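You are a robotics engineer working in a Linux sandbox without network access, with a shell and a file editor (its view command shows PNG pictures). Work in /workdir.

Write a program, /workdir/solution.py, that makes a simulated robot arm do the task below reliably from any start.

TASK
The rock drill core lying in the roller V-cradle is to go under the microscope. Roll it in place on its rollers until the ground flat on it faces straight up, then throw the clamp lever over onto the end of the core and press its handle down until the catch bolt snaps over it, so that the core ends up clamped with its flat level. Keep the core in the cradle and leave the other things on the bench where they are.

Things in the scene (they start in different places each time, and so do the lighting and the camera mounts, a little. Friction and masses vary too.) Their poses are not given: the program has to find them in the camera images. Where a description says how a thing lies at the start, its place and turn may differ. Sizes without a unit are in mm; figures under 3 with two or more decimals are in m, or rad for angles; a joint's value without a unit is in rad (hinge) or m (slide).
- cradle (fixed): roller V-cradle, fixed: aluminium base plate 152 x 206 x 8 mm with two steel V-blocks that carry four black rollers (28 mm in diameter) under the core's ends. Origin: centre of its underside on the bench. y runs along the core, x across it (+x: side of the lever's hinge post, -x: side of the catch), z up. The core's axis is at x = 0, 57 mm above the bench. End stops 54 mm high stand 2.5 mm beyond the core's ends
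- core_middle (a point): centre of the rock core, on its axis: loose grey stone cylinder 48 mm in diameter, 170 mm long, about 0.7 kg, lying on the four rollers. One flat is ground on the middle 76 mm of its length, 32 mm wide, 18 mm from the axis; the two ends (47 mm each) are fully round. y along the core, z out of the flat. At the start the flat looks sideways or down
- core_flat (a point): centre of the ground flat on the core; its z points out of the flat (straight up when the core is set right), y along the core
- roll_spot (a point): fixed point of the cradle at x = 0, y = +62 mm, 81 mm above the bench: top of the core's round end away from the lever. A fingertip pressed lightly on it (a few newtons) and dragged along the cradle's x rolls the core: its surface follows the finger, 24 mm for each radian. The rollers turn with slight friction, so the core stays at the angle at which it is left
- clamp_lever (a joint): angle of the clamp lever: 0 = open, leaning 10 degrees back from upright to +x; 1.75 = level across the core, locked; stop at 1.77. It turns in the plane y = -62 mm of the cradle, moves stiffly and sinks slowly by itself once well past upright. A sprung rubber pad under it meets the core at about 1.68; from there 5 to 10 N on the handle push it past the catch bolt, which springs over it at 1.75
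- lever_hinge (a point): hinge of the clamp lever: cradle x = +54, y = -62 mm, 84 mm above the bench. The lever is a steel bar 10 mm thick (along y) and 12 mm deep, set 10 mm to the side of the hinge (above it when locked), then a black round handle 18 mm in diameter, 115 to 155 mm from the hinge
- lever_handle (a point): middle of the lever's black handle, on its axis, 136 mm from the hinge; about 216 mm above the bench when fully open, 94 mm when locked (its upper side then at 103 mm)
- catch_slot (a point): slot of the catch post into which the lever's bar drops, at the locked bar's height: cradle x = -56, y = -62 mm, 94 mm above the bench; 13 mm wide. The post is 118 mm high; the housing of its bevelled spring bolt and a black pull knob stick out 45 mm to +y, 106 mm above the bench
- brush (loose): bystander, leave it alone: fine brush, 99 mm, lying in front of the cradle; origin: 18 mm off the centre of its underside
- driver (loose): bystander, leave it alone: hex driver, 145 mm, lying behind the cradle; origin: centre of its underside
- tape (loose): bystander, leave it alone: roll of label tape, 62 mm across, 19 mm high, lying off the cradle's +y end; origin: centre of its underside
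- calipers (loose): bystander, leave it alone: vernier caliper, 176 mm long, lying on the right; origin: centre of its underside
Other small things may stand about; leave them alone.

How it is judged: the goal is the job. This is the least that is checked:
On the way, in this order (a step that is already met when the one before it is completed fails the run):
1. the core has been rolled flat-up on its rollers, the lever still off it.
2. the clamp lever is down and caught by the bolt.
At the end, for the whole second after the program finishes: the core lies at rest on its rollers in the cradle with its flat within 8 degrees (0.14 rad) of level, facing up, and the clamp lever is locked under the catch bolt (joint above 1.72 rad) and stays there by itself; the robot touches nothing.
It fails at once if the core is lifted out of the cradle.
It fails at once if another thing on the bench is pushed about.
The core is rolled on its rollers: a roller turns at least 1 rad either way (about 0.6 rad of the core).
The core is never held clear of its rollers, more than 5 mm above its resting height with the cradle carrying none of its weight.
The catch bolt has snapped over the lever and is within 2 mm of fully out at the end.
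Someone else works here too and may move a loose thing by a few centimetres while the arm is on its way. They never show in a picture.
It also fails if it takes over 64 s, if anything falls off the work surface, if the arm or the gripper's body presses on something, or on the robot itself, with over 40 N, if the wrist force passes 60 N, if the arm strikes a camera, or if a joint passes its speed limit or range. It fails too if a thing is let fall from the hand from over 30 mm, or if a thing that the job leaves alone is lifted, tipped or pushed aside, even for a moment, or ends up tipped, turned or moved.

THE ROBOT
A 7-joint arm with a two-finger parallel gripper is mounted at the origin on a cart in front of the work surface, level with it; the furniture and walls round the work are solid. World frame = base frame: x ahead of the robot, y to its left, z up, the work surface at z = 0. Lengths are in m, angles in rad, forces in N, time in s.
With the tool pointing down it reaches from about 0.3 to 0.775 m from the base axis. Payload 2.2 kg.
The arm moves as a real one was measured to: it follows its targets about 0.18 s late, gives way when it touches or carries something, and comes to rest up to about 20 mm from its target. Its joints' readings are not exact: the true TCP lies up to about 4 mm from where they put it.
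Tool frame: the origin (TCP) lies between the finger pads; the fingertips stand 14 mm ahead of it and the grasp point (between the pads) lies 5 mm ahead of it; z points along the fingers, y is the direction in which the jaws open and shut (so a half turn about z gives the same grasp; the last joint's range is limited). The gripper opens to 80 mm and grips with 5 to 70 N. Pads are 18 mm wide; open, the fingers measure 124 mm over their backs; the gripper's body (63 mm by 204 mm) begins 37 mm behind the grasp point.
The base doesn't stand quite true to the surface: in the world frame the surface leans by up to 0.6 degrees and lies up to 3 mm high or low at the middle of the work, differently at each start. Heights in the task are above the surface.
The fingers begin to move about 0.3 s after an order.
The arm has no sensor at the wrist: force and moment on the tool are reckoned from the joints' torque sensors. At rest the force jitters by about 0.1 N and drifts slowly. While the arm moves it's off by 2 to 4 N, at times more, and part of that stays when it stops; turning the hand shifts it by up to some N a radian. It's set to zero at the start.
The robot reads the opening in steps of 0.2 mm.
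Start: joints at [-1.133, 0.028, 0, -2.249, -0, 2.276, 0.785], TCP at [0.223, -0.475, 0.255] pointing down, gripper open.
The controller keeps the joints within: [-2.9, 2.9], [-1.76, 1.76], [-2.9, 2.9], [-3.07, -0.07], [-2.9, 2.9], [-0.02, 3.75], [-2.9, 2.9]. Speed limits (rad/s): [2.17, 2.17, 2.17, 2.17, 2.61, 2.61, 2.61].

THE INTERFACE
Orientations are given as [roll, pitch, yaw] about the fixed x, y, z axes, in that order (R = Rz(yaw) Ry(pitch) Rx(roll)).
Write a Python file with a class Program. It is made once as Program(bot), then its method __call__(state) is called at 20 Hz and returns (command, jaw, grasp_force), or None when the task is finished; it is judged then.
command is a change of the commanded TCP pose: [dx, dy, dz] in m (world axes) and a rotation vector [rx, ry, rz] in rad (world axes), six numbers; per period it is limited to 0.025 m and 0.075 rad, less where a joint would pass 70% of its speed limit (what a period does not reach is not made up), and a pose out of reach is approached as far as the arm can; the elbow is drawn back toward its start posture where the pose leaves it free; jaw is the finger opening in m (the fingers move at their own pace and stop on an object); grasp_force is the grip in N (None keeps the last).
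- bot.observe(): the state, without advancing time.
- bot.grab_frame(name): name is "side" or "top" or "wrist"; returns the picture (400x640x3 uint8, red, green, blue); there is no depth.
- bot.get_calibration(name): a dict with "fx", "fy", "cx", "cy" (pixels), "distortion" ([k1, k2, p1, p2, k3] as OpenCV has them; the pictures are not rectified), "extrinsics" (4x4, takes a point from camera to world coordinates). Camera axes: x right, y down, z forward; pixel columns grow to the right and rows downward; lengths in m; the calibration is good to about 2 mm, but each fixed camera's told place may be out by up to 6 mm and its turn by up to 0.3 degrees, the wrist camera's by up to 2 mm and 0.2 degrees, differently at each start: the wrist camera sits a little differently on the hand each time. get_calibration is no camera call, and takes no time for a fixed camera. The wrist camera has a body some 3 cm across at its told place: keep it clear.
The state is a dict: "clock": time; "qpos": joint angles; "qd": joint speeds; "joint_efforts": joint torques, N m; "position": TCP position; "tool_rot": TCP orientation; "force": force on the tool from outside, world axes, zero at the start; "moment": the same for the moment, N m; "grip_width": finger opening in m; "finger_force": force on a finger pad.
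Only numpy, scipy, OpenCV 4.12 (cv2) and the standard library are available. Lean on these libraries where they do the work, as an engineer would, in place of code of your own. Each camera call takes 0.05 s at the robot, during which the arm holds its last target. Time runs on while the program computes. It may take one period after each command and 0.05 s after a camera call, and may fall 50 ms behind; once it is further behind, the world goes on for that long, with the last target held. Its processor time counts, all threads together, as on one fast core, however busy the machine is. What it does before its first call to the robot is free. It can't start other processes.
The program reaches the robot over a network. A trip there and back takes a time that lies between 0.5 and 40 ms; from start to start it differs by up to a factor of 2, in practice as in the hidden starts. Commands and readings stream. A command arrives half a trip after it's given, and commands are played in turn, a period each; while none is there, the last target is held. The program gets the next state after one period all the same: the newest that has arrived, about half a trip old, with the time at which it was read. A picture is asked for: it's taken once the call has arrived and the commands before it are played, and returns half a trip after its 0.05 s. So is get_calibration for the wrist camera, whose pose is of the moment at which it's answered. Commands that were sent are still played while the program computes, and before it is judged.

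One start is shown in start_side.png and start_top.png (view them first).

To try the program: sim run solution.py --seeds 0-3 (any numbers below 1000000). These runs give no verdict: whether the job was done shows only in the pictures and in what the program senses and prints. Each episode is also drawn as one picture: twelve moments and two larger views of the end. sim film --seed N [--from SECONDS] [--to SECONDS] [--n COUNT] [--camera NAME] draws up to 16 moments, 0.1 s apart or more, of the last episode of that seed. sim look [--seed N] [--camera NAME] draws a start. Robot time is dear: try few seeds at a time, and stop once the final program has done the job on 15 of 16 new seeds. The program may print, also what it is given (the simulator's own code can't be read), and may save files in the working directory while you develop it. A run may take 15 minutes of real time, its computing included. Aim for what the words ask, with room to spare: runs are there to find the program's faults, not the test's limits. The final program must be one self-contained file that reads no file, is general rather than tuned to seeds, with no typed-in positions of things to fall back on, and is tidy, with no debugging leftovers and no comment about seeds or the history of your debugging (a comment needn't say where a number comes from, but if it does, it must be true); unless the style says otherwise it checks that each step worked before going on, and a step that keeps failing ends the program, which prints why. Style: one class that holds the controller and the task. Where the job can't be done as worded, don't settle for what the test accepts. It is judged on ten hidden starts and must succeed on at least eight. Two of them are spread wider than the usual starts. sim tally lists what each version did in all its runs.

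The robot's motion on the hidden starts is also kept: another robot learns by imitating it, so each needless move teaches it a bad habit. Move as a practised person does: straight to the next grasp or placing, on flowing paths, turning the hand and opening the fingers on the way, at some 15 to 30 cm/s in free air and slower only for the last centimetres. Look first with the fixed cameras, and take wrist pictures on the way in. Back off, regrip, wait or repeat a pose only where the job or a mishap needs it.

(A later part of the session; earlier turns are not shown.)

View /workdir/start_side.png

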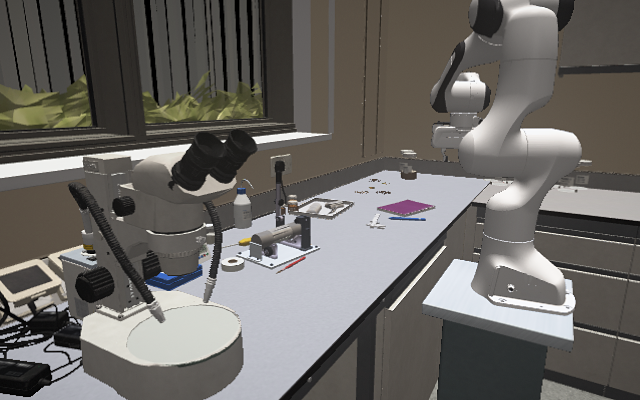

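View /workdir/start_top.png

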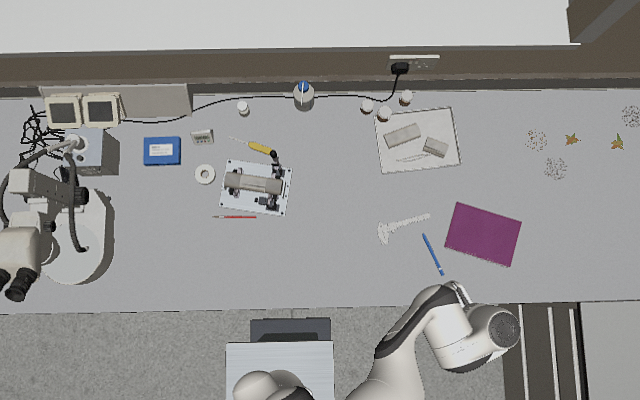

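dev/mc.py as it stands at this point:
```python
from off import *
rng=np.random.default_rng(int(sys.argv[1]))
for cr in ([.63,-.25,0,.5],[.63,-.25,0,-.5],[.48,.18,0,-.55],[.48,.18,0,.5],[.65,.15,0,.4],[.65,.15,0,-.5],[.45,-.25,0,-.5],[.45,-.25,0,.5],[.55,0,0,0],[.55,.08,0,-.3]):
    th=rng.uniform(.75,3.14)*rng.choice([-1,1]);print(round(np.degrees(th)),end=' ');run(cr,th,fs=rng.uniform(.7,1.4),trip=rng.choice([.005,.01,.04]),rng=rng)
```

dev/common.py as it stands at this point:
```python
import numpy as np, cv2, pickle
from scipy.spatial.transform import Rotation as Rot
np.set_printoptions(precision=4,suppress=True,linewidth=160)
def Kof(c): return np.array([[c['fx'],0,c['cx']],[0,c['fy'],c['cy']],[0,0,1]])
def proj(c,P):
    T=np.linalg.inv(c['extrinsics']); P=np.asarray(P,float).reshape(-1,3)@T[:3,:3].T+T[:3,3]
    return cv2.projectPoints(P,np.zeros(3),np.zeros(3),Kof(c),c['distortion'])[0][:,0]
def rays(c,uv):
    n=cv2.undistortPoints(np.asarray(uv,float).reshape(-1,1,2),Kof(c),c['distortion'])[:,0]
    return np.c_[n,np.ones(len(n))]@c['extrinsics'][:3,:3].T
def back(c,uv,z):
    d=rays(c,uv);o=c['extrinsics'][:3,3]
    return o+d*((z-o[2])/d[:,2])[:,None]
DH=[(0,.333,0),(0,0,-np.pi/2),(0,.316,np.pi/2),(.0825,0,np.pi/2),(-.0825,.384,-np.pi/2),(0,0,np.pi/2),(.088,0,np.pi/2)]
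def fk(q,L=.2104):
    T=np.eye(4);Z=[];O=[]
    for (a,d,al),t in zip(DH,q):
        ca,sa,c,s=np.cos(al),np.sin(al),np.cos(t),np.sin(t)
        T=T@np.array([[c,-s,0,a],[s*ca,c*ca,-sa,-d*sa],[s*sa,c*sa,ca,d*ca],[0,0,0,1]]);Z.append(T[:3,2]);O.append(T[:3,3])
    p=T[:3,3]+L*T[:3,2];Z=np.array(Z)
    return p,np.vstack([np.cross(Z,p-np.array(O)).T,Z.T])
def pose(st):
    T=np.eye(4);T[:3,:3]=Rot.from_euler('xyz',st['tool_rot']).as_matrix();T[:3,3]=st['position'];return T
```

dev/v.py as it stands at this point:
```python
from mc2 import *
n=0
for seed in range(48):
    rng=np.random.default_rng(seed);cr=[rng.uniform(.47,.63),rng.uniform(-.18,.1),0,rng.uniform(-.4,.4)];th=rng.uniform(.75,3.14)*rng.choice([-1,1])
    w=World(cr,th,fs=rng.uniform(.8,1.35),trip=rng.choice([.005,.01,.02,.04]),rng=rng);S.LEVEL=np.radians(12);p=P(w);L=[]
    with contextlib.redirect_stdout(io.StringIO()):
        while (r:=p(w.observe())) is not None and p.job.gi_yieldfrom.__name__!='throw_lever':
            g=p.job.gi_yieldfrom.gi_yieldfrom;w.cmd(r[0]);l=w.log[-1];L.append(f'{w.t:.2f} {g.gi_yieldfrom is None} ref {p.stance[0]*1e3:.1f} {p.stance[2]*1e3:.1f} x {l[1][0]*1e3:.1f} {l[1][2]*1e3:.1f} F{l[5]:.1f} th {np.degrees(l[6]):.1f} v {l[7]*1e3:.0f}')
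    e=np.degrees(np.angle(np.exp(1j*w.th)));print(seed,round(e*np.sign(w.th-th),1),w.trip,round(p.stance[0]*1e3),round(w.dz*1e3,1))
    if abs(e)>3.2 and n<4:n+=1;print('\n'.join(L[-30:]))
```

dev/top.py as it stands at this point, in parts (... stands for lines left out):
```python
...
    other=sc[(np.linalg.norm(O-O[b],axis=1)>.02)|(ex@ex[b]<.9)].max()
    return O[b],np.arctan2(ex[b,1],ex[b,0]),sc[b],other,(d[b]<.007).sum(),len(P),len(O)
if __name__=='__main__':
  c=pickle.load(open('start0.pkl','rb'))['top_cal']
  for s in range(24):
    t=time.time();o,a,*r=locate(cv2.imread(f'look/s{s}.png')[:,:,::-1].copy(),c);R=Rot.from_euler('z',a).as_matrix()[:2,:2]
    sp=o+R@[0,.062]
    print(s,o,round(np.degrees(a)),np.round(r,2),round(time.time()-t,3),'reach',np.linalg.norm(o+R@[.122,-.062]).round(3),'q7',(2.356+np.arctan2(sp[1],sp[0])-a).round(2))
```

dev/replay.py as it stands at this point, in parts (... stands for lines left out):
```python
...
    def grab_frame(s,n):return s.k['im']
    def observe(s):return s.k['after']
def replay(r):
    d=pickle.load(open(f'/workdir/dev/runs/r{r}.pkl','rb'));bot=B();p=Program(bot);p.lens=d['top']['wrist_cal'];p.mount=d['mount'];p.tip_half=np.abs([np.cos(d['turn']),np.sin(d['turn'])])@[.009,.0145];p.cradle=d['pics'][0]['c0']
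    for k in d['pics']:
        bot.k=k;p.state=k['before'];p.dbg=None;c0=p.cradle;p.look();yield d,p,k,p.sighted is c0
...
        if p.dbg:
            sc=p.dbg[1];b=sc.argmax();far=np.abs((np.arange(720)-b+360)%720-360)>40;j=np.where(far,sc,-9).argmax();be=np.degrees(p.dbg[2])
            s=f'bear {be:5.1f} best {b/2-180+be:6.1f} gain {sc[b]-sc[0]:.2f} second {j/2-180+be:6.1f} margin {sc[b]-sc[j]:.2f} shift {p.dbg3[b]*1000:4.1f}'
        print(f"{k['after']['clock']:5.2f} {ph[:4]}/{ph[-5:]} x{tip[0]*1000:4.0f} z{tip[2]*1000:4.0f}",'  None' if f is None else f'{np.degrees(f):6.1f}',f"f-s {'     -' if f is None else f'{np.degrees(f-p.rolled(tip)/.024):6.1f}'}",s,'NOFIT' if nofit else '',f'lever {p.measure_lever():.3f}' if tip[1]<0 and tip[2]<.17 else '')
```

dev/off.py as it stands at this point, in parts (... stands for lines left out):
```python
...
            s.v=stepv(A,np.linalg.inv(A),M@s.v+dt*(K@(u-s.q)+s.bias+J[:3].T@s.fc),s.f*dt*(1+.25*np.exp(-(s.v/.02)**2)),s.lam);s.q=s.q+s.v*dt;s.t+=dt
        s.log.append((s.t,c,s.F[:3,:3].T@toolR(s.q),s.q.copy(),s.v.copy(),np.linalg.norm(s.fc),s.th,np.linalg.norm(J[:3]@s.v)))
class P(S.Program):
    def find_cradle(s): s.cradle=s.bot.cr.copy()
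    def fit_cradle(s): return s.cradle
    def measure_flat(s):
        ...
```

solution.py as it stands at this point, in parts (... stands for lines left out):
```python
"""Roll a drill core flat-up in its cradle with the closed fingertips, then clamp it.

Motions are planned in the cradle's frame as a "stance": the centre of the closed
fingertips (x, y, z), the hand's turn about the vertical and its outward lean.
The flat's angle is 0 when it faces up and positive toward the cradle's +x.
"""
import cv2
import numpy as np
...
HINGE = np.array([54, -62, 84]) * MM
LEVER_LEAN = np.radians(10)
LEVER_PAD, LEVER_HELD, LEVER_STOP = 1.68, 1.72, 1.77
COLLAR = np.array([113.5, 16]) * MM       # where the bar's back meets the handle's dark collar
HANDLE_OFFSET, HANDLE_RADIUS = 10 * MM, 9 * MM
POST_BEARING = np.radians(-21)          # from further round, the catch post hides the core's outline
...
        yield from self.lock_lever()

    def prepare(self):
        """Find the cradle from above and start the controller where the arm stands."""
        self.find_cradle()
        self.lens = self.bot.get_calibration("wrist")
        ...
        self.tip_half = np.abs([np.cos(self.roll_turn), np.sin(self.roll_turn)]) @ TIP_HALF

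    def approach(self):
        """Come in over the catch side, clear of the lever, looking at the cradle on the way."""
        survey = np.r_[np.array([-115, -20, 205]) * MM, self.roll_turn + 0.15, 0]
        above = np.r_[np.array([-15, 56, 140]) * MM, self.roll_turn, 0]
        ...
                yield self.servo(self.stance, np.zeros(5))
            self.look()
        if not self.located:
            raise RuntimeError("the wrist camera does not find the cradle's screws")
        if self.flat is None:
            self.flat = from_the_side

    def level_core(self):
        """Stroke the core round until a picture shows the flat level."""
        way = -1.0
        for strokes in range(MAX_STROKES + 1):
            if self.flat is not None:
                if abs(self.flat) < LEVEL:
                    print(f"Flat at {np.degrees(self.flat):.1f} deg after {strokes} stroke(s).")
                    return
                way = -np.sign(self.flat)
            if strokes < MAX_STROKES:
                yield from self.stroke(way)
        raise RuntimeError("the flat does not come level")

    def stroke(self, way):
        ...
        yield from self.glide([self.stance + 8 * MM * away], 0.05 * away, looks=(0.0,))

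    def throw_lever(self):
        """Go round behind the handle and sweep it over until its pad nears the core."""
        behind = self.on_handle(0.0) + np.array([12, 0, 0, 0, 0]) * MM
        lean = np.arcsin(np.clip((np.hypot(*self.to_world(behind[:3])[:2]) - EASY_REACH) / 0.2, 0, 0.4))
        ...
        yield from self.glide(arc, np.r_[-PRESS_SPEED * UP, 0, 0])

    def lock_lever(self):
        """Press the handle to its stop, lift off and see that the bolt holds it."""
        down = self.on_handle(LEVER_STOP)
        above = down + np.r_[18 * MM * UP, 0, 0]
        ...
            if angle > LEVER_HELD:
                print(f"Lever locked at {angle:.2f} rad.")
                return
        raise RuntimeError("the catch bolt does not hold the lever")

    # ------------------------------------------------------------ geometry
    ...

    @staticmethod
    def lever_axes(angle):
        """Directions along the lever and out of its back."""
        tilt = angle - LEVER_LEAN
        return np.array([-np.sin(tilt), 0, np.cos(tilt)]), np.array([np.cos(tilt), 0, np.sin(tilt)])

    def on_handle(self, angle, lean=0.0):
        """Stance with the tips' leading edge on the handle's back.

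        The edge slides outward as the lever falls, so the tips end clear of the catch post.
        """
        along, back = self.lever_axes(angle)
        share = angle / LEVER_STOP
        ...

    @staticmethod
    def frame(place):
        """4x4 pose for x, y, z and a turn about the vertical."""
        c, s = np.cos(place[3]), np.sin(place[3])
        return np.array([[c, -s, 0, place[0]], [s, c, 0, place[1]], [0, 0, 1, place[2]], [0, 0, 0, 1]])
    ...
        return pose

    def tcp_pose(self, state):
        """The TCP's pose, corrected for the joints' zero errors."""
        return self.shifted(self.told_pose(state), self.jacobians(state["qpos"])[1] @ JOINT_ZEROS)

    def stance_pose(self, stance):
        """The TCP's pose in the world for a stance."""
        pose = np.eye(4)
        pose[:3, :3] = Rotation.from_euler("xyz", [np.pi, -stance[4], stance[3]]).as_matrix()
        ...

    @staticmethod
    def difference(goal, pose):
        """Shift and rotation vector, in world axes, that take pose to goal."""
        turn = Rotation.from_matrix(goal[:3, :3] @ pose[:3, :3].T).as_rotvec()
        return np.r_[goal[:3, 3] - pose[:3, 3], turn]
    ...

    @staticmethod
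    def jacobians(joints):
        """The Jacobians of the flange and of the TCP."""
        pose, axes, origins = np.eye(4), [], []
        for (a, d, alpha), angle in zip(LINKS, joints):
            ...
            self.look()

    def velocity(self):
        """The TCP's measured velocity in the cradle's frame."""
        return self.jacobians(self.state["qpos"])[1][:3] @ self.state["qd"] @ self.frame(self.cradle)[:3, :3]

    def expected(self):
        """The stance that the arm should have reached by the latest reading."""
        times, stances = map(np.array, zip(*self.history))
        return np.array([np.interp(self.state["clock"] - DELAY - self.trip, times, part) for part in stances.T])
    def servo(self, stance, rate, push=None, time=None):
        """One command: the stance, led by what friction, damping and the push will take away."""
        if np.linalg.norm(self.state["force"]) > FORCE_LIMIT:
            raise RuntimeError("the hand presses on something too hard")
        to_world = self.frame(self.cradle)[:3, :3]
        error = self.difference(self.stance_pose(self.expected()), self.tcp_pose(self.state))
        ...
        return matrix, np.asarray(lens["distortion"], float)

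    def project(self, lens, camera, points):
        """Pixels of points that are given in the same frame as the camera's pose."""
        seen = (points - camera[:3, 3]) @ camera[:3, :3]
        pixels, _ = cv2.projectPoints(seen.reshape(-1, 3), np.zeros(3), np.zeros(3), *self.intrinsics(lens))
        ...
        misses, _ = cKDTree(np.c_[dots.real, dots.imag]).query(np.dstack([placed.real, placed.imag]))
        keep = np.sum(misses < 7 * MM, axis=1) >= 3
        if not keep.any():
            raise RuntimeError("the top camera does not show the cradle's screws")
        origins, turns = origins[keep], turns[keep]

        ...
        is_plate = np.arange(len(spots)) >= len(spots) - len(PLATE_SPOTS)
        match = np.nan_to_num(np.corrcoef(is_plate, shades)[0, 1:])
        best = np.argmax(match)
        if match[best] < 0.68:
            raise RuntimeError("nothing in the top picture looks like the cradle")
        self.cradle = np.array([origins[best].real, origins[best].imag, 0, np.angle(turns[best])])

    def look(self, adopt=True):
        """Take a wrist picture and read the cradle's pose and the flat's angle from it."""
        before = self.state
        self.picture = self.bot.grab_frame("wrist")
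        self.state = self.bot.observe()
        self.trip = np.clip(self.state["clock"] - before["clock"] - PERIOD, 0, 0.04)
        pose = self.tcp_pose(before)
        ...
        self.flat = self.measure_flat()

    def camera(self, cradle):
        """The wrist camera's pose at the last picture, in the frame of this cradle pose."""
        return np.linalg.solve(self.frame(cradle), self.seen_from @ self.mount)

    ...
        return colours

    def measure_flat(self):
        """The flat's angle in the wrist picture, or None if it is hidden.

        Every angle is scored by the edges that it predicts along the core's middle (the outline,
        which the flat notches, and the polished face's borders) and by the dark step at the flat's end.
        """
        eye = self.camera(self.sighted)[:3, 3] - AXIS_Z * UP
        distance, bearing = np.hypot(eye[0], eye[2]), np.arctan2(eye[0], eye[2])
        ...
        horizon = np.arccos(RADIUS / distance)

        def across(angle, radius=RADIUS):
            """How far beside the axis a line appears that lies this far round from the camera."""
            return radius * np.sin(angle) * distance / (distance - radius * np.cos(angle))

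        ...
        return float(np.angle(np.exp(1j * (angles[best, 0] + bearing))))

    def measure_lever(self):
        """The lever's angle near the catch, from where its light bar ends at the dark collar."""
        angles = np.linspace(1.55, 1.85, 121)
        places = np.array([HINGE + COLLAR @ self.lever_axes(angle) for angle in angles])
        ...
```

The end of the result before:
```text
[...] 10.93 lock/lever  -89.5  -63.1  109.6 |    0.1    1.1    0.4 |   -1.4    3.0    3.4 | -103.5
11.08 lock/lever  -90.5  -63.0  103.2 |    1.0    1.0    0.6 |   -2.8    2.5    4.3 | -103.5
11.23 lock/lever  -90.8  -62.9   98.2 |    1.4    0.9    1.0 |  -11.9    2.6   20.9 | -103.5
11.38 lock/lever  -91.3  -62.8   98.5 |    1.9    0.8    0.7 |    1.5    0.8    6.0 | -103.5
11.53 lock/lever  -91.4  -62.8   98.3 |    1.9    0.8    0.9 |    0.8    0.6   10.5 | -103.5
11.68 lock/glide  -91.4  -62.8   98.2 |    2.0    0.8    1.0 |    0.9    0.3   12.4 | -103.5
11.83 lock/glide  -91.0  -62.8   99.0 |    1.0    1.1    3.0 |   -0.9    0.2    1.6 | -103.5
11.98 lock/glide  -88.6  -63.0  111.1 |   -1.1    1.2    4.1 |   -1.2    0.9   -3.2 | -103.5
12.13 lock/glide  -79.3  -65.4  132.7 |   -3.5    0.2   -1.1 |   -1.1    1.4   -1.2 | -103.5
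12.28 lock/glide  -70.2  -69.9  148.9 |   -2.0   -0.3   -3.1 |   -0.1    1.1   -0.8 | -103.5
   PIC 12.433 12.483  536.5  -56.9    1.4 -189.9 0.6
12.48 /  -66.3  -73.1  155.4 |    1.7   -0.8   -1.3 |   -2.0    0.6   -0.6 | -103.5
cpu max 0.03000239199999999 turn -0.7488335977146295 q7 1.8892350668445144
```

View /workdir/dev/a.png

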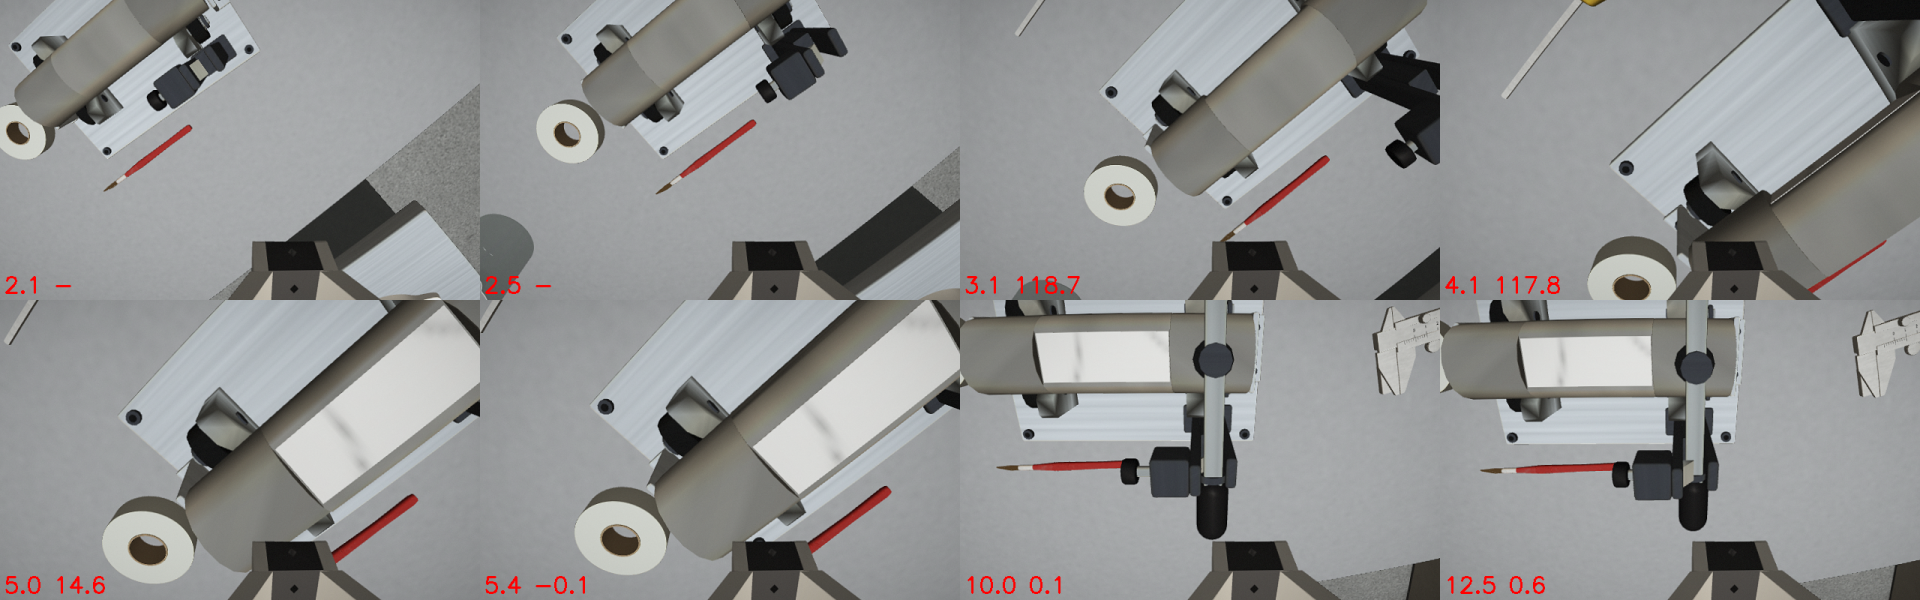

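```bash
cd /workdir; cp solution.py dev/solution_dbg.py; cat > solution.py <<'E'
"""Roll a drill core flat-up in its cradle with the closed fingertips, then clamp it.

Motions are planned in the cradle's frame as a "stance": the centre of the closed
fingertips (x, y, z), the hand's turn about the vertical and its outward lean.
The flat's angle is 0 when it faces up and positive toward the cradle's +x.
"""
import cv2
import numpy as np
from scipy.interpolate import CubicSpline
from scipy.ndimage import gaussian_filter1d, map_coordinates
from scipy.optimize import least_squares
from scipy.spatial import cKDTree
from scipy.spatial.transform import Rotation

MM = 1e-3
PERIOD = 0.05
UP = np.array([0.0, 0.0, 1.0])
STILL = np.zeros(5)

# The cradle and the core, in the cradle's frame.
RADIUS = 24 * MM
AXIS_Z = 57 * MM
ROLL_Y = 62 * MM
FLAT_HEIGHT = 18 * MM
POLISH = np.array([14.1, 18.3]) * MM    # half width and height of the flat's polished face
HINGE = np.array([54, -62, 84]) * MM
LEVER_LEAN = np.radians(10)
LEVER_PAD, LEVER_HELD, LEVER_STOP = 1.68, 1.72, 1.77
HANDLE_BACK = 19 * MM                   # from the hinge's line to the back of the handle
COLLAR = np.array([114.5, 16]) * MM     # where the bar's back meets the handle's dark collar
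POST_BEARING = np.radians(-21)          # from further round, the catch post hides the core
SCREW_RADIUS = 4.6 * MM
SCREWS = np.array([[x, y, 10.5] for x in (66, -70) for y in (94, -94)]) * MM
DARK_SPOTS = np.array([[87, -62, 216], [90, -62, 232], [-56, -42, 114], [-56, -21, 110],
                       [-56, -72, 110], [54, -72, 88], [54, -52, 88], [33, 62, 36],
                       [-33, 62, 36]]) * MM
PLATE_SPOTS = np.array([[x, y, 8] for x in (-57, 58) for y in (15, 35, 70, 80)]
                       + [[x, y, 8] for x in (-52, 48) for y in (-96, 96)]) * MM

# The arm: its links (a, d, alpha) and a spring-and-friction model of how it follows targets.
LINKS = [(0, 0.333, 0), (0, 0, -np.pi / 2), (0, 0.316, np.pi / 2), (0.0825, 0, np.pi / 2),
         (-0.0825, 0.384, -np.pi / 2), (0, 0, np.pi / 2), (0.088, 0, np.pi / 2)]
FLANGE, TCP = 0.1, 0.2056
JOINT_ZEROS = np.array([0, 0, 0, 0, 0.021, -0.005, -0.041])     # true minus read angles
HAND_STIFFNESS = np.diag([360.0] * 3 + [15.0] * 3)
HAND_DAMPING = np.diag([32.0] * 3 + [2.0] * 3)
JOINT_STIFFNESS = np.diag([36, 27, 45, 22.5, 31.5, 22.5, 9])
JOINT_DAMPING = np.diag([4, 6, 5, 5, 3, 2, 1.0])
JOINT_FRICTION = np.array([0.6, 1.0, 0.8, 0.85, 0.6, 0.5, 0.4])
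MOVING_MASS = np.array([[8.0, 0, -2.8], [0, 5.0, 0], [-2.8, 0, 7.2]])
DELAY = 0.105                           # from a command to its effect, without the network
JOINT_STEP = 0.58 * PERIOD * np.array([2.17] * 4 + [2.61] * 3)
TIP_AHEAD = 13 * MM
TIP_HALF = np.array([9, 14.5]) * MM     # half size of the closed tips along the tool's x and y
WRIST_ROOM = 1.78                       # largest turn of the hand to the right of the arm
NEAR_REACH, FAR_REACH = 0.38, 0.745     # comfortable with the tool pointing down

# Motion.
TOP_SPEED = 0.29
GENTLE, BRISK = 0.5, 0.8                # accelerations
STANCE_SCALE = np.array([1, 1, 1, 0.19, 0.19])                  # metres that a radian counts for
FEEDBACK_GAIN, TRIM_RATE = 0.2, 1.5
FORCE_LIMIT = 45.0

# The job.
ROLL_FORCE = 5.0
ROLL_SPEED, CREEP_SPEED = 0.07, 0.015
LANDING_WRAP, LEAVING_WRAP = 0.42, 0.52     # how far down the core's sides a stroke may reach
COAST_TIME = 0.11                       # the core rolls on this long after the order to lift
SLIP = 1.04                             # travel of the finger for a unit of the core's surface
LEVEL, TOLERANCE = np.radians(4), np.radians(8)
MAX_STROKES = 8
PRESS_SPEED = 0.04
PRESS_FORCES = (14.0, 20.0, 26.0)


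class Program:
    def __init__(self, bot):
        self.bot = bot
        self.state = None
        self.job = self.run()

        self.cradle = None              # x, y, z and yaw in the world
        self.located = False            # whether the wrist camera has confirmed that pose
        self.roll_turn = None           # the hand's turn while it rolls the core
        self.tip_half = None            # half size of the tips across the core at that turn

        self.target = None              # the commanded TCP pose
        self.stance, self.rate = None, STILL
        self.history = []               # recent (time, stance) pairs
        self.trim = np.zeros(6)
        self.trip = 0.0                 # time of a network round trip

        self.lens, self.mount = None, None
        self.picture = None             # the last wrist picture ...
        self.seen_from = None           # ... the TCP's pose when it was taken,
        self.sighted = None             # the cradle's pose in it,
        self.flat = None                # and the flat's angle, unless it was hidden

    def __call__(self, state):
        self.state = state
        try:
            return next(self.job), 0.0, 30.0
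        except StopIteration:
            return None
        except RuntimeError as reason:
            print(f"Stopped: {reason}.")
            return None

    # ---------------------------------------------------------------- task

    def run(self):
        self.prepare()
        yield from self.approach()
        yield from self.level_core()
        yield from self.throw_lever()
        yield from self.lock_lever()

    def prepare(self):
        """Find the cradle from above and start the controller where the arm stands."""
        self.cradle = self.find_cradle()
        self.lens = self.bot.get_calibration("wrist")
        self.state = self.bot.observe()
        self.mount = np.linalg.solve(self.told_pose(self.state), self.lens["extrinsics"])
        self.target = self.tcp_pose(self.state)
        turn = np.arctan2(self.target[1, 0], self.target[0, 0]) - self.cradle[3]
        self.stance = np.r_[self.tip(self.target, self.cradle), turn, 0.0]
        self.history = [(self.state["clock"] - PERIOD, self.stance)]

        # The camera rides over the flat, as nearly as the last joint's range allows.
        spot = self.to_world([0, ROLL_Y, 0])
        self.roll_turn = max(-np.pi / 2, np.arctan2(spot[1], spot[0]) - WRIST_ROOM - self.cradle[3])
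        self.tip_half = np.abs([np.cos(self.roll_turn), np.sin(self.roll_turn)]) @ TIP_HALF

    def approach(self):
        """Come in over the catch side, clear of the lever, looking at the cradle on the way."""
        survey = np.r_[np.array([-115, -20, 205]) * MM, self.roll_turn + 0.15, 0]
        above = np.r_[np.array([-15, 56, 140]) * MM, self.roll_turn, 0]
        onward = self.shift([0.05, 0.025, -0.09])
        stances = [survey, above]
        halfway = (self.stance + survey) / 2
        outward = (self.to_world(halfway[:3]) * [1, 1, 0]) @ self.frame(self.cradle)[:3, :3]
        if np.linalg.norm(outward) < NEAR_REACH:
            stances.insert(0, halfway + self.shift(outward * (NEAR_REACH / np.linalg.norm(outward) - 1)))
        yield from self.glide(stances, onward, looks=(1.0, 0.55))
        from_the_side = self.flat
        self.look()
        if not self.located:
            yield from self.glide([above + 0.2 * onward])
            for _ in range(4):
                yield self.servo(self.stance, STILL)
            self.look()
        if not self.located:
            raise RuntimeError("the wrist camera does not find the cradle's screws")
        if self.flat is None:
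            self.flat = from_the_side

    def level_core(self):
        """Stroke the core round until a picture shows the flat level."""
        way, strokes = -1.0, 0
        while self.flat is None or abs(self.flat) > LEVEL:
            if strokes == MAX_STROKES:
                raise RuntimeError("the flat does not come level")
            if self.flat is not None:
                way = -np.sign(self.flat)
            start = yield from self.land(way)
            yield from self.roll(way, start)
            strokes += 1
        print(f"Flat at {np.degrees(self.flat):.1f} deg after {strokes} stroke(s).")

    def land(self, way):
        """Set the tips on the core with room to roll it along way * x; return the place."""
        needed = RADIUS * (np.pi if self.flat is None else abs(self.flat))
        finish = min(needed / 2, self.tip_half - 3 * MM)
        start = max(finish - needed, -self.tip_half - RADIUS * LANDING_WRAP)
        landing, normal, _ = self.on_core(way * start)
        down = self.shift(-normal)
        stances = [landing - 7 * MM * down, landing]
        top = AXIS_Z + RADIUS
        if self.stance[2] < top + 25 * MM and abs(landing[0] - self.stance[0]) > 25 * MM:
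            over = (self.stance + stances[0]) / 2
            over[2] = top + 14 * MM
            stances.insert(0, over)
        yield from self.glide(stances, 0.02 * down)
        for share in (0.5, 1.0, 1.0):
            yield self.servo(landing, 0.01 * down, -share * ROLL_FORCE * normal)
        return start

    def roll(self, way, along):
        """Drag the core round until the flat is up or the stroke runs out, then lift off and look.

        The flat turns with the finger. Pictures fix that reckoning: one at the start, more while
        the flat stays hidden, and one shortly before it comes level.
        """
        end = self.tip_half + RADIUS * LEAVING_WRAP
        _, normal, tangent = self.on_core(way * along)
        free_trim = self.trim
        goal, speed, look_time, look_left = np.inf, 0.0, 0.0, 0.0
        while True:
            done = way * self.rolled(self.tcp_pose(self.state), self.cradle)
            left = goal - done
            coast = (COAST_TIME + self.trip) * (max(way * self.velocity() @ tangent, 0) + speed) / 2
            if left < coast + 0.3 * MM or along > end:
                break
            will_look = self.state["clock"] > look_time or left < look_left
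            spare = min(left - DELAY * speed, goal - along + 2 * MM) - 4 * MM
            speed = min(speed + 0.014, ROLL_SPEED, CREEP_SPEED + 2 * max(spare, 0), 0.025 + 4 * (end - along))
            now = self.command_time(will_look)
            along += speed * (now - self.history[-1][0])
            stance, normal, tangent = self.on_core(way * along)
            yield self.servo(stance, self.shift(way * speed * tangent), -ROLL_FORCE * normal, now)
            if will_look:
                self.look(adopt=look_time == 0)
                look_time, look_left = self.state["clock"] + 0.3, -np.inf
                if self.flat is not None:
                    goal = way * (self.rolled(self.seen_from, self.sighted) - SLIP * RADIUS * self.flat)
                    look_time = np.inf
                    look_left = 11 * MM if RADIUS * abs(self.flat) > 14 * MM else -np.inf

        # Lift from where the finger comes to rest, so that it does not drag the core on.
        self.stance, normal, _ = self.on_core(way * min(done + coast, end))
        away = self.shift(normal)
        self.rate, self.trim = 0.02 * away, free_trim
        yield from self.glide([self.stance + 8 * MM * away], 0.05 * away, looks=(0.0,))

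    def throw_lever(self):
        """Go round behind the handle and sweep it over until its pad nears the core."""
        clearance = self.shift([12 * MM, 0, 0])
        reach = np.hypot(*self.to_world((self.on_handle(0.0) + clearance)[:3])[:2])
        lean = np.arcsin(np.clip((reach - FAR_REACH) / TCP, 0, 0.4))
        rise = np.array([self.stance[0] / 2 + 20 * MM, 64 * MM, 160 * MM, 0.75 * self.roll_turn, 0.3 * lean])
        beside = np.array([108 * MM, 12 * MM, 214 * MM, 0.25 * self.roll_turn, 0.8 * lean])
        behind = self.on_handle(0.0, lean) + clearance
        yield from self.glide([rise, beside, behind], self.shift([-0.05, -0.015, 0]), pace=BRISK)
        arc = [self.on_handle(angle, lean) for angle in np.linspace(0, LEVER_PAD - 0.05, 5)]
        yield from self.glide(arc, self.shift(-PRESS_SPEED * UP))

    def lock_lever(self):
        """Press the handle to its stop, lift off and see that the bolt holds it."""
        down = self.on_handle(LEVER_STOP)
        above = down + self.shift(18 * MM * UP)
        clear = down + self.shift([25 * MM, -12 * MM, 55 * MM])
        sinking = self.shift(-PRESS_SPEED * UP)
        for attempt, force in enumerate(PRESS_FORCES):
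            if attempt:
                yield from self.glide([above], sinking)
            steps = round((self.stance[2] - down[2]) / (PRESS_SPEED * PERIOD))
            for step, stance in enumerate(np.linspace(self.stance, down, steps + 1)[1:], 1):
                yield self.servo(stance, sinking, -3.0 * step / steps * UP)
            for push in np.r_[np.arange(4.0, force, 1.5), [force] * 4]:
                yield self.servo(down, STILL, -push * UP)
            yield from self.glide([above, clear], pace=BRISK)
            self.look()
            angle = self.measure_lever()
            if angle > LEVER_HELD:
                break
        else:
            raise RuntimeError("the catch bolt does not hold the lever")
        if self.flat is None or abs(self.flat) > TOLERANCE:
            raise RuntimeError("the lever is locked, but the flat no longer shows level")
        print(f"Lever locked at {angle:.2f} rad with the flat at {np.degrees(self.flat):.1f} deg.")

    # ------------------------------------------------------------ geometry

    def on_core(self, rolled):
        """Stance, contact normal and direction of travel after rolling this far from the top.

        The core first runs along the tips' underside; then their edge follows it down.
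        """
        under = np.clip(rolled, -self.tip_half, self.tip_half)
        angle = (rolled - under) / RADIUS
        normal = np.array([np.sin(angle), 0, np.cos(angle)])
        place = np.array([under, ROLL_Y, AXIS_Z]) + RADIUS * normal
        return np.r_[place, self.roll_turn, 0], normal, np.array([normal[2], 0, -normal[0]])

    def rolled(self, tcp, cradle):
        """The inverse of on_core for a measured TCP pose."""
        x = self.tip(tcp, cradle)[0]
        under = np.clip(x, -self.tip_half, self.tip_half)
        return under + RADIUS * np.arcsin(np.clip((x - under) / RADIUS, -0.9, 0.9))

    @staticmethod
    def lever_axes(angle):
        """Directions along the lever and out of its back."""
        tilt = angle - LEVER_LEAN
        return np.array([[-np.sin(tilt), 0, np.cos(tilt)], [np.cos(tilt), 0, np.sin(tilt)]])

    def on_handle(self, angle, lean=0.0):
        """Stance with the tips' leading edge on the handle's back.

        The edge slides outward as the lever falls, so that the tips end clear of the catch post.
        """
        share = angle / LEVER_STOP
        edge = HINGE + [(139 + 13 * share) * MM, HANDLE_BACK] @ self.lever_axes(angle)
        return np.r_[edge + [TIP_HALF[0], 0, 0], 0, lean * max(0.0, 1 - 1.5 * share)]

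    @staticmethod
    def shift(vector):
        """A change of stance that leaves the hand's orientation as it is."""
        return np.r_[vector, 0.0, 0.0]

    @staticmethod
    def frame(place):
        """4x4 pose for x, y, z and a turn about the vertical."""
        c, s = np.cos(place[3]), np.sin(place[3])
        return np.array([[c, -s, 0, place[0]], [s, c, 0, place[1]], [0, 0, 1, place[2]], [0, 0, 0, 1]])

    def to_world(self, point):
        return (self.frame(self.cradle) @ np.r_[point, 1])[:3]

    def tip(self, tcp, cradle):
        """Centre of the fingertips in the frame of this cradle pose."""
        return np.linalg.solve(self.frame(cradle), tcp @ [0, 0, TIP_AHEAD, 1])[:3]

    @staticmethod
    def told_pose(state):
        pose = np.eye(4)
        pose[:3, :3] = Rotation.from_euler("xyz", state["tool_rot"]).as_matrix()
        pose[:3, 3] = state["position"]
        return pose

    def tcp_pose(self, state):
        """The TCP's pose, corrected for the joints' zero errors."""
        return self.moved(self.told_pose(state), self.jacobians(state["qpos"])[1] @ JOINT_ZEROS)

    def stance_pose(self, stance):
        """The TCP's pose in the world for a stance."""
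        pose = np.eye(4)
        pose[:3, :3] = Rotation.from_euler("xyz", [np.pi, -stance[4], stance[3]]).as_matrix()
        pose[:3, 3] = stance[:3] - TIP_AHEAD * pose[:3, 2]
        return self.frame(self.cradle) @ pose

    @staticmethod
    def difference(goal, pose):
        """Shift and rotation vector, in world axes, that take pose to goal."""
        turn = Rotation.from_matrix(goal[:3, :3] @ pose[:3, :3].T).as_rotvec()
        return np.r_[goal[:3, 3] - pose[:3, 3], turn]

    @staticmethod
    def moved(pose, change):
        """The pose after a shift and a rotation vector in world axes."""
        result = np.eye(4)
        result[:3, :3] = Rotation.from_rotvec(change[3:]).as_matrix() @ pose[:3, :3]
        result[:3, 3] = pose[:3, 3] + change[:3]
        return result

    @staticmethod
    def jacobians(joints):
        """The Jacobians of the flange and of the TCP."""
        pose, axes, origins = np.eye(4), [], []
        for (a, d, alpha), angle in zip(LINKS, joints):
            ca, sa, c, s = np.cos(alpha), np.sin(alpha), np.cos(angle), np.sin(angle)
            pose = pose @ [[c, -s, 0, a], [s * ca, c * ca, -sa, -d * sa],
                           [s * sa, c * sa, ca, d * ca], [0, 0, 0, 1]]
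            axes.append(pose[:3, 2])
            origins.append(pose[:3, 3])
        return [np.c_[np.cross(axes, origins[-1] + length * axes[-1] - origins), axes].T
                for length in (FLANGE, TCP)]

    # ---------------------------------------------------------- controller

    def plan(self, stances, end_rate, pace):
        """The spline from the present motion through the stances, timed for about this acceleration."""
        points = np.array([self.stance, *stances])

        def spline(log_spans):
            knots = np.r_[0, np.cumsum(np.exp(log_spans))]
            return CubicSpline(knots, points, bc_type=((1, self.rate), (1, end_rate)))

        def cost(log_spans):
            path, spans = spline(log_spans), np.exp(log_spans)[:, None]
            times = path.x[:-1, None] + spans * [0.21, 0.79]
            haste = np.maximum(np.linalg.norm(path(times, 1) * STANCE_SCALE, axis=2) - TOP_SPEED, 0)
            effort = (path(times, 2) * STANCE_SCALE).reshape(len(spans), -1)
            return (np.sqrt(spans / 2) * np.c_[effort, 10 * haste, np.full_like(haste, pace)]).ravel()

        lengths = np.linalg.norm(np.diff(points, axis=0) * STANCE_SCALE, axis=1)
        guess = np.log(0.15 + lengths / TOP_SPEED)
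        return spline(least_squares(cost, guess, ftol=1e-3, max_nfev=10).x)

    def glide(self, stances, end_rate=STILL, looks=(), pace=GENTLE):
        """Flow through the stances, taking wrist pictures at the given times before the end."""
        path = self.plan(stances, end_rate, pace)
        duration = path.x[-1]
        looks = [duration - early for early in looks]
        start, time = self.history[-1][0], 0.0
        while time < duration - PERIOD / 2:
            will_look = bool(looks) and self.state["clock"] - start >= looks[0] - PERIOD / 2
            now = self.command_time(will_look)
            time = min(now - start, duration + PERIOD / 2)
            yield self.servo(path(time), path(time, 1), time=now)
            if will_look:
                looks.pop(0)
                self.look()
        if looks:
            self.look()

    def command_time(self, will_look):
        """The moment to aim a command at: ahead by half the pause when a picture follows it."""
        return self.state["clock"] + will_look * (PERIOD + self.trip) / 2

    def velocity(self):
        """The TCP's measured velocity in the cradle's frame."""
        return self.jacobians(self.state["qpos"])[1][:3] @ self.state["qd"] @ self.frame(self.cradle)[:3, :3]

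    def expected(self):
        """The stance that the arm should have reached by the latest reading."""
        times, stances = map(np.array, zip(*self.history))
        return np.array([np.interp(self.state["clock"] - DELAY - self.trip, times, part) for part in stances.T])

    def servo(self, stance, rate, push=None, time=None):
        """One command: the stance, led by what inertia, damping, friction and the push will take away.

        Along a push the arm acts as a spring; in the other directions its error is trimmed out.
        """
        if np.linalg.norm(self.state["force"]) > FORCE_LIMIT:
            raise RuntimeError("the hand presses on something too hard")
        time = self.state["clock"] if time is None else time
        to_world = self.frame(self.cradle)[:3, :3]
        acceleration = (rate - self.rate)[:3] / max(time - self.history[-1][0], PERIOD)
        force = MOVING_MASS @ to_world @ np.clip(acceleration, -1, 1)
        error = self.difference(self.stance_pose(self.expected()), self.tcp_pose(self.state))
        if push is not None:
            push = to_world @ push
            force += push
            error[:3] -= push * (push @ error[:3]) / (push @ push)
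        error = np.clip(error, -0.008, 0.008)
        self.trim = np.clip(self.trim + TRIM_RATE * PERIOD * error, -0.025, 0.025)

        pose = self.stance_pose(stance)
        twist = self.difference(self.stance_pose(stance + 0.01 * rate), pose) / 0.01
        flange, tcp = self.jacobians(self.state["qpos"])
        inverse = np.linalg.pinv(tcp)
        speeds = inverse @ twist
        torque = ((flange.T @ HAND_DAMPING @ flange + JOINT_DAMPING) @ speeds
                  + JOINT_FRICTION * np.tanh(speeds / 0.015) + tcp[:3].T @ force)
        lead = tcp @ np.linalg.solve(flange.T @ HAND_STIFFNESS @ flange + JOINT_STIFFNESS, torque)

        command = self.difference(self.moved(pose, lead + self.trim + FEEDBACK_GAIN * error), self.target)
        command /= max(1.0, np.linalg.norm(command[:3]) / 0.024, np.linalg.norm(command[3:]) / 0.073,
                       np.max(np.abs(inverse @ command) / JOINT_STEP))
        self.target = self.moved(self.target, command)
        self.stance, self.rate = stance, rate
        self.history = self.history[-10:] + [(time, stance)]
        return command

    # -------------------------------------------------------------- vision

    @staticmethod
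    def intrinsics(lens):
        matrix = np.array([[lens["fx"], 0, lens["cx"]], [0, lens["fy"], lens["cy"]], [0, 0, 1]])
        return matrix, np.asarray(lens["distortion"], float)

    def project(self, lens, camera, points):
        """Pixels of points that are given in the same frame as the camera's pose."""
        seen = (points - camera[:3, 3]) @ camera[:3, :3]
        pixels, _ = cv2.projectPoints(seen.reshape(-1, 3), np.zeros(3), np.zeros(3), *self.intrinsics(lens))
        return pixels.reshape(*points.shape[:-1], 2)

    def find_cradle(self):
        """The cradle's pose in the top picture.

        Dark dots are paired up as corner screws; the pair wins round which the cradle's dark
        parts and light plate show best. Complex numbers serve as points and turns on the bench.
        """
        lens = self.bot.get_calibration("top")
        camera = np.asarray(lens["extrinsics"])
        grey = cv2.cvtColor(self.bot.grab_frame("top"), cv2.COLOR_RGB2GRAY).astype(np.float32)
        ground = cv2.morphologyEx(grey, cv2.MORPH_CLOSE, np.ones((5, 5)))
        depth = cv2.GaussianBlur(1 - grey / (ground + 1), (0, 0), 0.7)
        pixels = np.argwhere((depth == cv2.dilate(depth, np.ones((3, 3)))) & (depth > 0.12))[:, ::-1]
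        rays = cv2.undistortPoints(pixels[:, None].astype(float), *self.intrinsics(lens))[:, 0]
        rays = np.c_[rays, np.ones(len(rays))] @ camera[:3, :3].T
        dots = (camera[:2, 3] + rays[:, :2] * (SCREWS[0, 2] - camera[2, 3]) / rays[:, 2:]) @ [1, 1j]
        dots = dots[(dots.real > 0.25) & (np.abs(dots) < 0.9)]

        corners = SCREWS[:, :2] @ [1, 1j]
        side = corners[0] - corners[1]
        first, second = np.nonzero(np.abs(np.abs(dots[:, None] - dots) - abs(side)) < 6 * MM)
        turns = np.tile(np.exp(1j * np.angle((dots[first] - dots[second]) / side)), 2)
        origins = np.tile(dots[first], 2) - turns * np.repeat(corners[[0, 2]], len(first))
        placed = origins[:, None] + turns[:, None] * corners
        misses, _ = cKDTree(np.c_[dots.real, dots.imag]).query(np.dstack([placed.real, placed.imag]))
        keep = np.sum(misses < 7 * MM, axis=1) >= 3
        if not keep.any():
            raise RuntimeError("the top camera does not show the cradle's screws")
        origins, turns = origins[keep], turns[keep]

        spots = np.vstack([SCREWS, DARK_SPOTS, PLATE_SPOTS])
        placed = origins[:, None] + turns[:, None] * (spots[:, :2] @ [1, 1j])
        pixels = self.project(lens, camera, np.dstack(np.broadcast_arrays(placed.real, placed.imag, spots[:, 2])))
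        shades = map_coordinates(grey, [pixels[..., 1], pixels[..., 0]], order=1, mode="nearest")
        is_plate = np.arange(len(spots)) >= len(spots) - len(PLATE_SPOTS)
        match = np.nan_to_num(np.corrcoef(is_plate, shades)[0, 1:])
        best = np.argmax(match)
        if match[best] < 0.68:
            raise RuntimeError("nothing in the top picture looks like the cradle")
        return np.array([origins[best].real, origins[best].imag, 0, np.angle(turns[best])])

    def look(self, adopt=True):
        """Take a wrist picture and read the cradle's pose and the flat's angle from it.

        adopt: whether the motion is to follow the newly seen pose of the cradle.
        """
        before = self.state
        self.picture = self.bot.grab_frame("wrist")
        self.state = self.bot.observe()
        self.trip = np.clip(self.state["clock"] - before["clock"] - PERIOD, 0, 0.04)
        pose = self.tcp_pose(before)
        travel = self.difference(self.tcp_pose(self.state), pose)
        self.seen_from = self.moved(pose, travel * self.trip / (self.trip + PERIOD))
        self.sighted = self.fit_cradle()
        if self.sighted is None:
            self.sighted = self.cradle
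        elif adopt:
            self.cradle, self.located = self.sighted, True
        self.flat = self.measure_flat()

    def camera(self, cradle):
        """The wrist camera's pose at the last picture, in the frame of this cradle pose."""
        return np.linalg.solve(self.frame(cradle), self.seen_from @ self.mount)

    def fit_cradle(self):
        """The cradle's pose by the corner screws in the wrist picture, or None if too few show."""
        grey = cv2.cvtColor(self.picture, cv2.COLOR_RGB2GRAY)
        camera = self.camera(self.cradle)
        search = (10 if self.located else 22) * MM
        screws, found = [], []
        for screw, pixel in zip(SCREWS, self.project(self.lens, camera, SCREWS)):
            scale = self.lens["fx"] / ((screw - camera[:3, 3]) @ camera[:3, 2])
            if not (0 < pixel[0] < grey.shape[1] and 0 < pixel[1] < grey.shape[0] and scale > 0):
                continue
            half, room = round(1.5 * SCREW_RADIUS * scale), round(search * scale)
            disc = np.hypot(*np.mgrid[-half:half + 1, -half:half + 1]) - SCREW_RADIUS * scale
            window = cv2.getRectSubPix(grey, (2 * (half + room) + 1,) * 2, tuple(pixel), patchType=cv2.CV_32F)
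            match = cv2.matchTemplate(window, np.clip(disc, -1, 1).astype(np.float32), cv2.TM_CCOEFF_NORMED)
            if match.max() > 0.78:
                peak = cv2.moments(np.maximum(match - 0.9 * match.max(), 0))
                screws.append(screw)
                found.append(pixel - room + np.array([peak["m10"], peak["m01"]]) / peak["m00"])
        if len(screws) < 2:
            return None

        def misfit(cradle):
            return (self.project(self.lens, self.camera(cradle), np.array(screws)) - found).ravel()

        fit = least_squares(misfit, self.cradle, method="lm")
        plausible = abs(fit.x[2]) < 12 * MM and abs(fit.x[3] - self.cradle[3]) < 0.07
        return fit.x if plausible and np.abs(fit.fun).max() < 5 else None

    def sample(self, points):
        """Log colours of the wrist picture at a grid of points on the cradle; NaN outside the picture."""
        pixels = self.project(self.lens, self.camera(self.sighted), points).astype(np.float32)
        colours = np.log(cv2.remap(self.picture, pixels, None, cv2.INTER_LINEAR) + 5.0)
        colours[np.any((pixels < 0) | (pixels > np.array(self.picture.shape[1::-1]) - 1), axis=-1)] = np.nan
        return colours

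    def measure_flat(self):
        """The flat's angle in the wrist picture, or None if it is hidden.

        Every angle is scored by what it predicts: the core's outline, which the flat notches,
        the borders of the polished face, no streaks between them, and the dark step at its end.
        """
        eye = self.camera(self.sighted)[:3, 3] - AXIS_Z * UP
        distance, bearing = np.hypot(eye[0], eye[2]), np.arctan2(eye[0], eye[2])
        if bearing < POST_BEARING:
            return None
        horizon = np.arccos(RADIUS / distance)
        offsets = np.arange(-30, 30, 0.2) * MM

        def across(angle, radius=RADIUS):
            """How far beside the axis a line appears that lies this far round from the camera."""
            return radius * np.sin(angle) * distance / (distance - radius * np.cos(angle))

        def colours(angle, radius, ys):
            return self.sample(np.dstack(np.broadcast_arrays(
                radius * np.sin(angle + bearing), ys[:, None], AXIS_Z + radius * np.cos(angle + bearing))))

        def edges(first_y, last_y):
            """Strength, 0 to 1, at each offset, of the edges that run along this stretch of the core."""
            height = np.sqrt(np.maximum(RADIUS ** 2 - offsets ** 2, 0))
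            aside = offsets * (1 - height / distance)
            rows = colours(np.arctan2(aside, height), np.hypot(aside, height), np.linspace(first_y, last_y, 14))
            rows = rows[np.isfinite(rows).all(axis=(1, 2))]
            if len(rows) < 4:
                return np.zeros_like(offsets)
            rise = np.abs(gaussian_filter1d(rows, 2, axis=1, order=1)).mean(axis=2)
            return np.tanh(np.median(rise, axis=0) / 0.04)

        # Angles count from the camera's bearing; the shifts allow for a sideways error of the pose.
        angles = np.radians(np.arange(-180, 180, 0.5))[:, None]
        shifts = np.linspace(-3, 3, 31) * MM
        round_end, middle = edges(41 * MM, 64 * MM), edges(-8 * MM, 30 * MM)
        facing = np.clip((distance * np.cos(angles) - FLAT_HEIGHT) / (0.15 * distance), 0, 1)
        rim_angle = np.arccos(FLAT_HEIGHT / RADIUS)
        rims = np.array([across(angles - rim_angle), across(angles + rim_angle)])
        borders = [across(angles + side * np.arctan2(*POLISH), np.hypot(*POLISH)) for side in (-1, 1)]
        face = np.linspace(borders[0] + 1.5 * MM, borders[1] - 1.5 * MM, 24)
        score = -2 * (borders[1] - borders[0] > 4 * MM) * np.interp(face + shifts, offsets, middle).mean(axis=0)
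        for side, border in zip((-1, 1), borders):
            notched = np.abs(angles - side * horizon) < rim_angle
            outline = np.where(notched, np.max(side * rims, axis=0), across(horizon))
            shown = facing * np.clip((outline - side * border) / MM - 0.6, 0, 1)
            score += np.interp(side * across(horizon) + shifts, offsets, round_end)
            score += np.interp(side * outline + shifts, offsets, middle)
            score += shown * (np.interp(border + shifts, offsets, middle) - 0.45)
        score = score.max(axis=1)

        fan = np.radians(np.arange(-60, 61, 3))
        shades = colours(fan, 21.5 * MM, np.linspace(27, 48, 43) * MM).mean(axis=2)
        dip = np.tanh(np.nan_to_num(np.minimum(shades[0], shades[-1]) - shades.min(axis=0)) / 0.25)
        dark_step = np.where(np.abs(angles - fan) < np.radians(21), dip, 1).min(axis=1)
        score += 2 * (np.abs(angles[:, 0]) < np.radians(72)) * (dark_step - 0.45)

        best, hidden = np.argmax(score), 0
        if score[best] < score[hidden] + 0.5:
            return None
        return float(np.angle(np.exp(1j * (angles[best, 0] + bearing))))

    def measure_lever(self):
        """The lever's angle near the catch, from where its light bar ends at the dark collar."""
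        angles = np.linspace(1.55, 1.85, 121)
        places = np.array([HINGE + COLLAR @ self.lever_axes(angle) for angle in angles])
        beside_bolt = np.array([[[0, y, 0]] for y in (-1.5, -2.5, -3.5)]) * MM
        shades = self.sample(places + beside_bolt).mean(axis=(0, 2))
        return angles[np.argmax(np.nan_to_num(gaussian_filter1d(shades, 2, order=1)))]
E
cd dev; sed -i 's/s.rolled(s.tip(s.tcp_pose(s.state), s.cradle))/s.rolled(s.tcp_pose(s.state), s.cradle)/' wrap.txt; sed -i 's/p.rolled(tip)/p.rolled(p.seen_from,p.sighted)/' replay.py; sed -i 's/def find_cradle(s): s.cradle=s.bot.cr.copy()/def find_cradle(s): return s.bot.cr.copy()/' off.py
python replay.py 2 4 5; OMP_NUM_THREADS=1 python mc.py 1 | grep -v -i '^lever'
cd ..; for s in $(seq 24 63); do f=$(sim look --seed $s --camera top | awk '{print $2}'); mv $f dev/look/s$s.png; done; cd dev; cat > v.py <<'E'
from common import *
import sys;sys.path.insert(0,'..')
src=open('../solution.py').read().replace("        if match[best] < 0.68","        self.m=(match[best],match[np.abs(origins-origins[best])>.02].max(),match[(np.abs(turns-turns[best])>.5)].max())\n        if match[best] < 0.68");ns={};exec(src,ns)
c=pickle.load(open('start0.pkl','rb'))['top_cal']
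class B:
    def get_calibration(s,n):return s.c
    def grab_frame(s,n):return s.im
b=B();p=ns['Program'](b);R=[]
for s in range(64):
    b.c=c;b.im=cv2.imread(f'look/s{s}.png')[:,:,::-1].copy()
    try:x=p.find_cradle();R.append([s,*x,*p.m])
    except Exception as e:print(s,e,p.m)
R=np.array(R);print(R.min(0),R.max(0));print(R[np.argsort(R[:,5]-R[:,6:].max(1))[:5]])
for r in range(6):
    d=pickle.load(open(f'runs/r{r}.pkl','rb'));b.c=d['top']['top_cal'];b.im=d['top']['top'];x=p.find_cradle();print(r,np.round(p.m,2),(x-d['pics'][2]['cradle'])*1000)
E
python v.py
```

```text
run 2
 1.66 appr/glide x-159 z 223   None f-s      -   
 2.07 appr/glide x -98 z 193 -121.9 f-s  -23.1   
 2.62 leve/glide x -22 z 145   None f-s      -   
 3.58 leve/troke x -24 z  78   None f-s      -   
 4.03 leve/troke x -13 z  82  -95.5 f-s  -65.3   
 4.38 leve/glide x   8 z  83  -50.3 f-s  -68.7   
 5.23 leve/troke x -10 z  82  -50.1 f-s  -25.9   
 5.74 leve/troke x   1 z  82  -24.6 f-s  -27.8   
 6.29 thro/glide x  12 z  84    0.0 f-s  -28.9   
 9.94 thro/glide x -51 z 185    1.4 f-s  100.2  NOFIT 
run 4
 2.02 appr/glide x-183 z 226   None f-s      -   
 2.48 appr/glide x -84 z 194   None f-s      -   
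 3.05 leve/glide x -17 z 144   None f-s      -   
 4.11 leve/troke x  29 z  71   None f-s      -   
 4.58 leve/troke x  11 z  80   None f-s      -   
 5.03 leve/troke x -27 z  76   42.2 f-s  108.9   
 5.35 leve/glide x -34 z  75   40.2 f-s  128.8   
 6.51 leve/troke x   7 z  81   41.1 f-s   23.4   
 6.92 leve/troke x  -0 z  80   27.2 f-s   27.6   
 7.42 thro/glide x -11 z  83    3.5 f-s   29.6   
12.93 / x -65 z 157    4.4 f-s  103.2   lever 1.765
run 5
 2.06 appr/glide x-130 z 213   None f-s      -   
 2.52 appr/glide x -88 z 193   None f-s      -   
 3.07 leve/glide x -19 z 143  118.7 f-s  164.2   
 4.12 leve/troke x  27 z  75  117.8 f-s   52.5  NOFIT 
 5.03 leve/troke x -16 z  79   14.6 f-s   51.8  NOFIT 
 5.38 thro/glide x -22 z  81   -0.1 f-s   53.2  NOFIT 
10.03 lock/glide x -68 z 154    0.1 f-s  103.6   lever 1.688
12.48 / x -66 z 155    0.6 f-s  104.0   lever 1.758
113 Flat at -3.1 deg after 1 stroke(s).
[0.63, -0.25, 0, 0.5] T10.2 th-3.1 lever14 post10 q7max1.71 q4max-1.08 clip0.88 vmax0.28 F14.6
117 Flat at -0.8 deg after 1 stroke(s).
[0.63, -0.25, 0, -0.5] T10.8 th-0.8 lever13 post9 q7max2.74 q4max-1.15 clip0.92 vmax0.28 F13.5
-109 Flat at 3.9 deg after 2 stroke(s).
[0.48, 0.18, 0, -0.55] T13.9 th3.9 lever15 post5 q7max3.03 q4max-2.00 clip2.50 vmax0.31 F14.9
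127 Flat at -3.4 deg after 1 stroke(s).
[0.48, 0.18, 0, 0.5] T11.7 th-3.4 lever17 post4 q7max2.74 q4max-1.76 clip1.39 vmax0.31 F21.5
113 Flat at -3.5 deg after 1 stroke(s).
[0.65, 0.15, 0, 0.4] T11.9 th-3.5 lever13 post9 q7max2.57 q4max-1.20 clip0.85 vmax0.32 F11.7
160 Flat at -1.9 deg after 3 stroke(s).
[0.65, 0.15, 0, -0.5] T14.1 th-1.9 lever20 post6 q7max2.94 q4max-1.12 clip0.92 vmax0.37 F13.5
131 Flat at -1.7 deg after 3 stroke(s).
[0.45, -0.25, 0, -0.5] T13.3 th-1.7 lever18 post9 q7max2.73 q4max-1.79 clip0.90 vmax0.24 F13.0
-156 Flat at 2.9 deg after 2 stroke(s).
[0.45, -0.25, 0, 0.5] T12.1 th2.9 lever17 post10 q7max1.61 q4max-1.83 clip0.84 vmax0.26 F11.9
-86 Flat at 0.8 deg after 1 stroke(s).
[0.55, 0, 0, 0] T11.0 th0.8 lever18 post4 q7max2.83 q4max-1.62 clip1.14 vmax0.31 F21.8
-133 Flat at 0.3 deg after 2 stroke(s).
[0.55, 0.08, 0, -0.3] T13.9 th0.3 lever19 post5 q7max3.00 q4max-1.69 clip1.24 vmax0.31 F20.8
[ 0.      0.4533 -0.1931  0.     -0.3413  0.7019  0.5316  0.5218] [63.      0.6556  0.1024  0.      0.3528  0.9803  0.6915  0.6915]
[[ 7.      0.5659 -0.0144  0.     -0.1792  0.7019  0.5592  0.5592]
 [44.      0.647   0.0074  0.      0.1541  0.8304  0.6775  0.6775]
 [33.      0.6279 -0.0384  0.     -0.2129  0.8165  0.66    0.66  ]
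 [47.      0.5485 -0.0349  0.     -0.2388  0.8738  0.6868  0.6868]
 [ 2.      0.6224 -0.0544  0.      0.3528  0.8365  0.6346  0.6346]]
0 [0.92 0.6  0.6 ] [ 1.9305  0.8253  1.91   10.0602]
1 [0.92 0.58 0.58] [-1.6858  8.6424  0.3034 18.194 ]
2 [0.88 0.56 0.56] [ 4.4544  5.6892  1.9401 23.4498]
3 [0.97 0.61 0.61] [ 3.0495 -3.6512 -1.8706 11.4093]
4 [0.94 0.54 0.5 ] [-1.036   3.6891  3.4007 18.3927]
5 [0.91 0.55 0.55] [ 1.5397  0.5902 -2.2842  0.4569]
```

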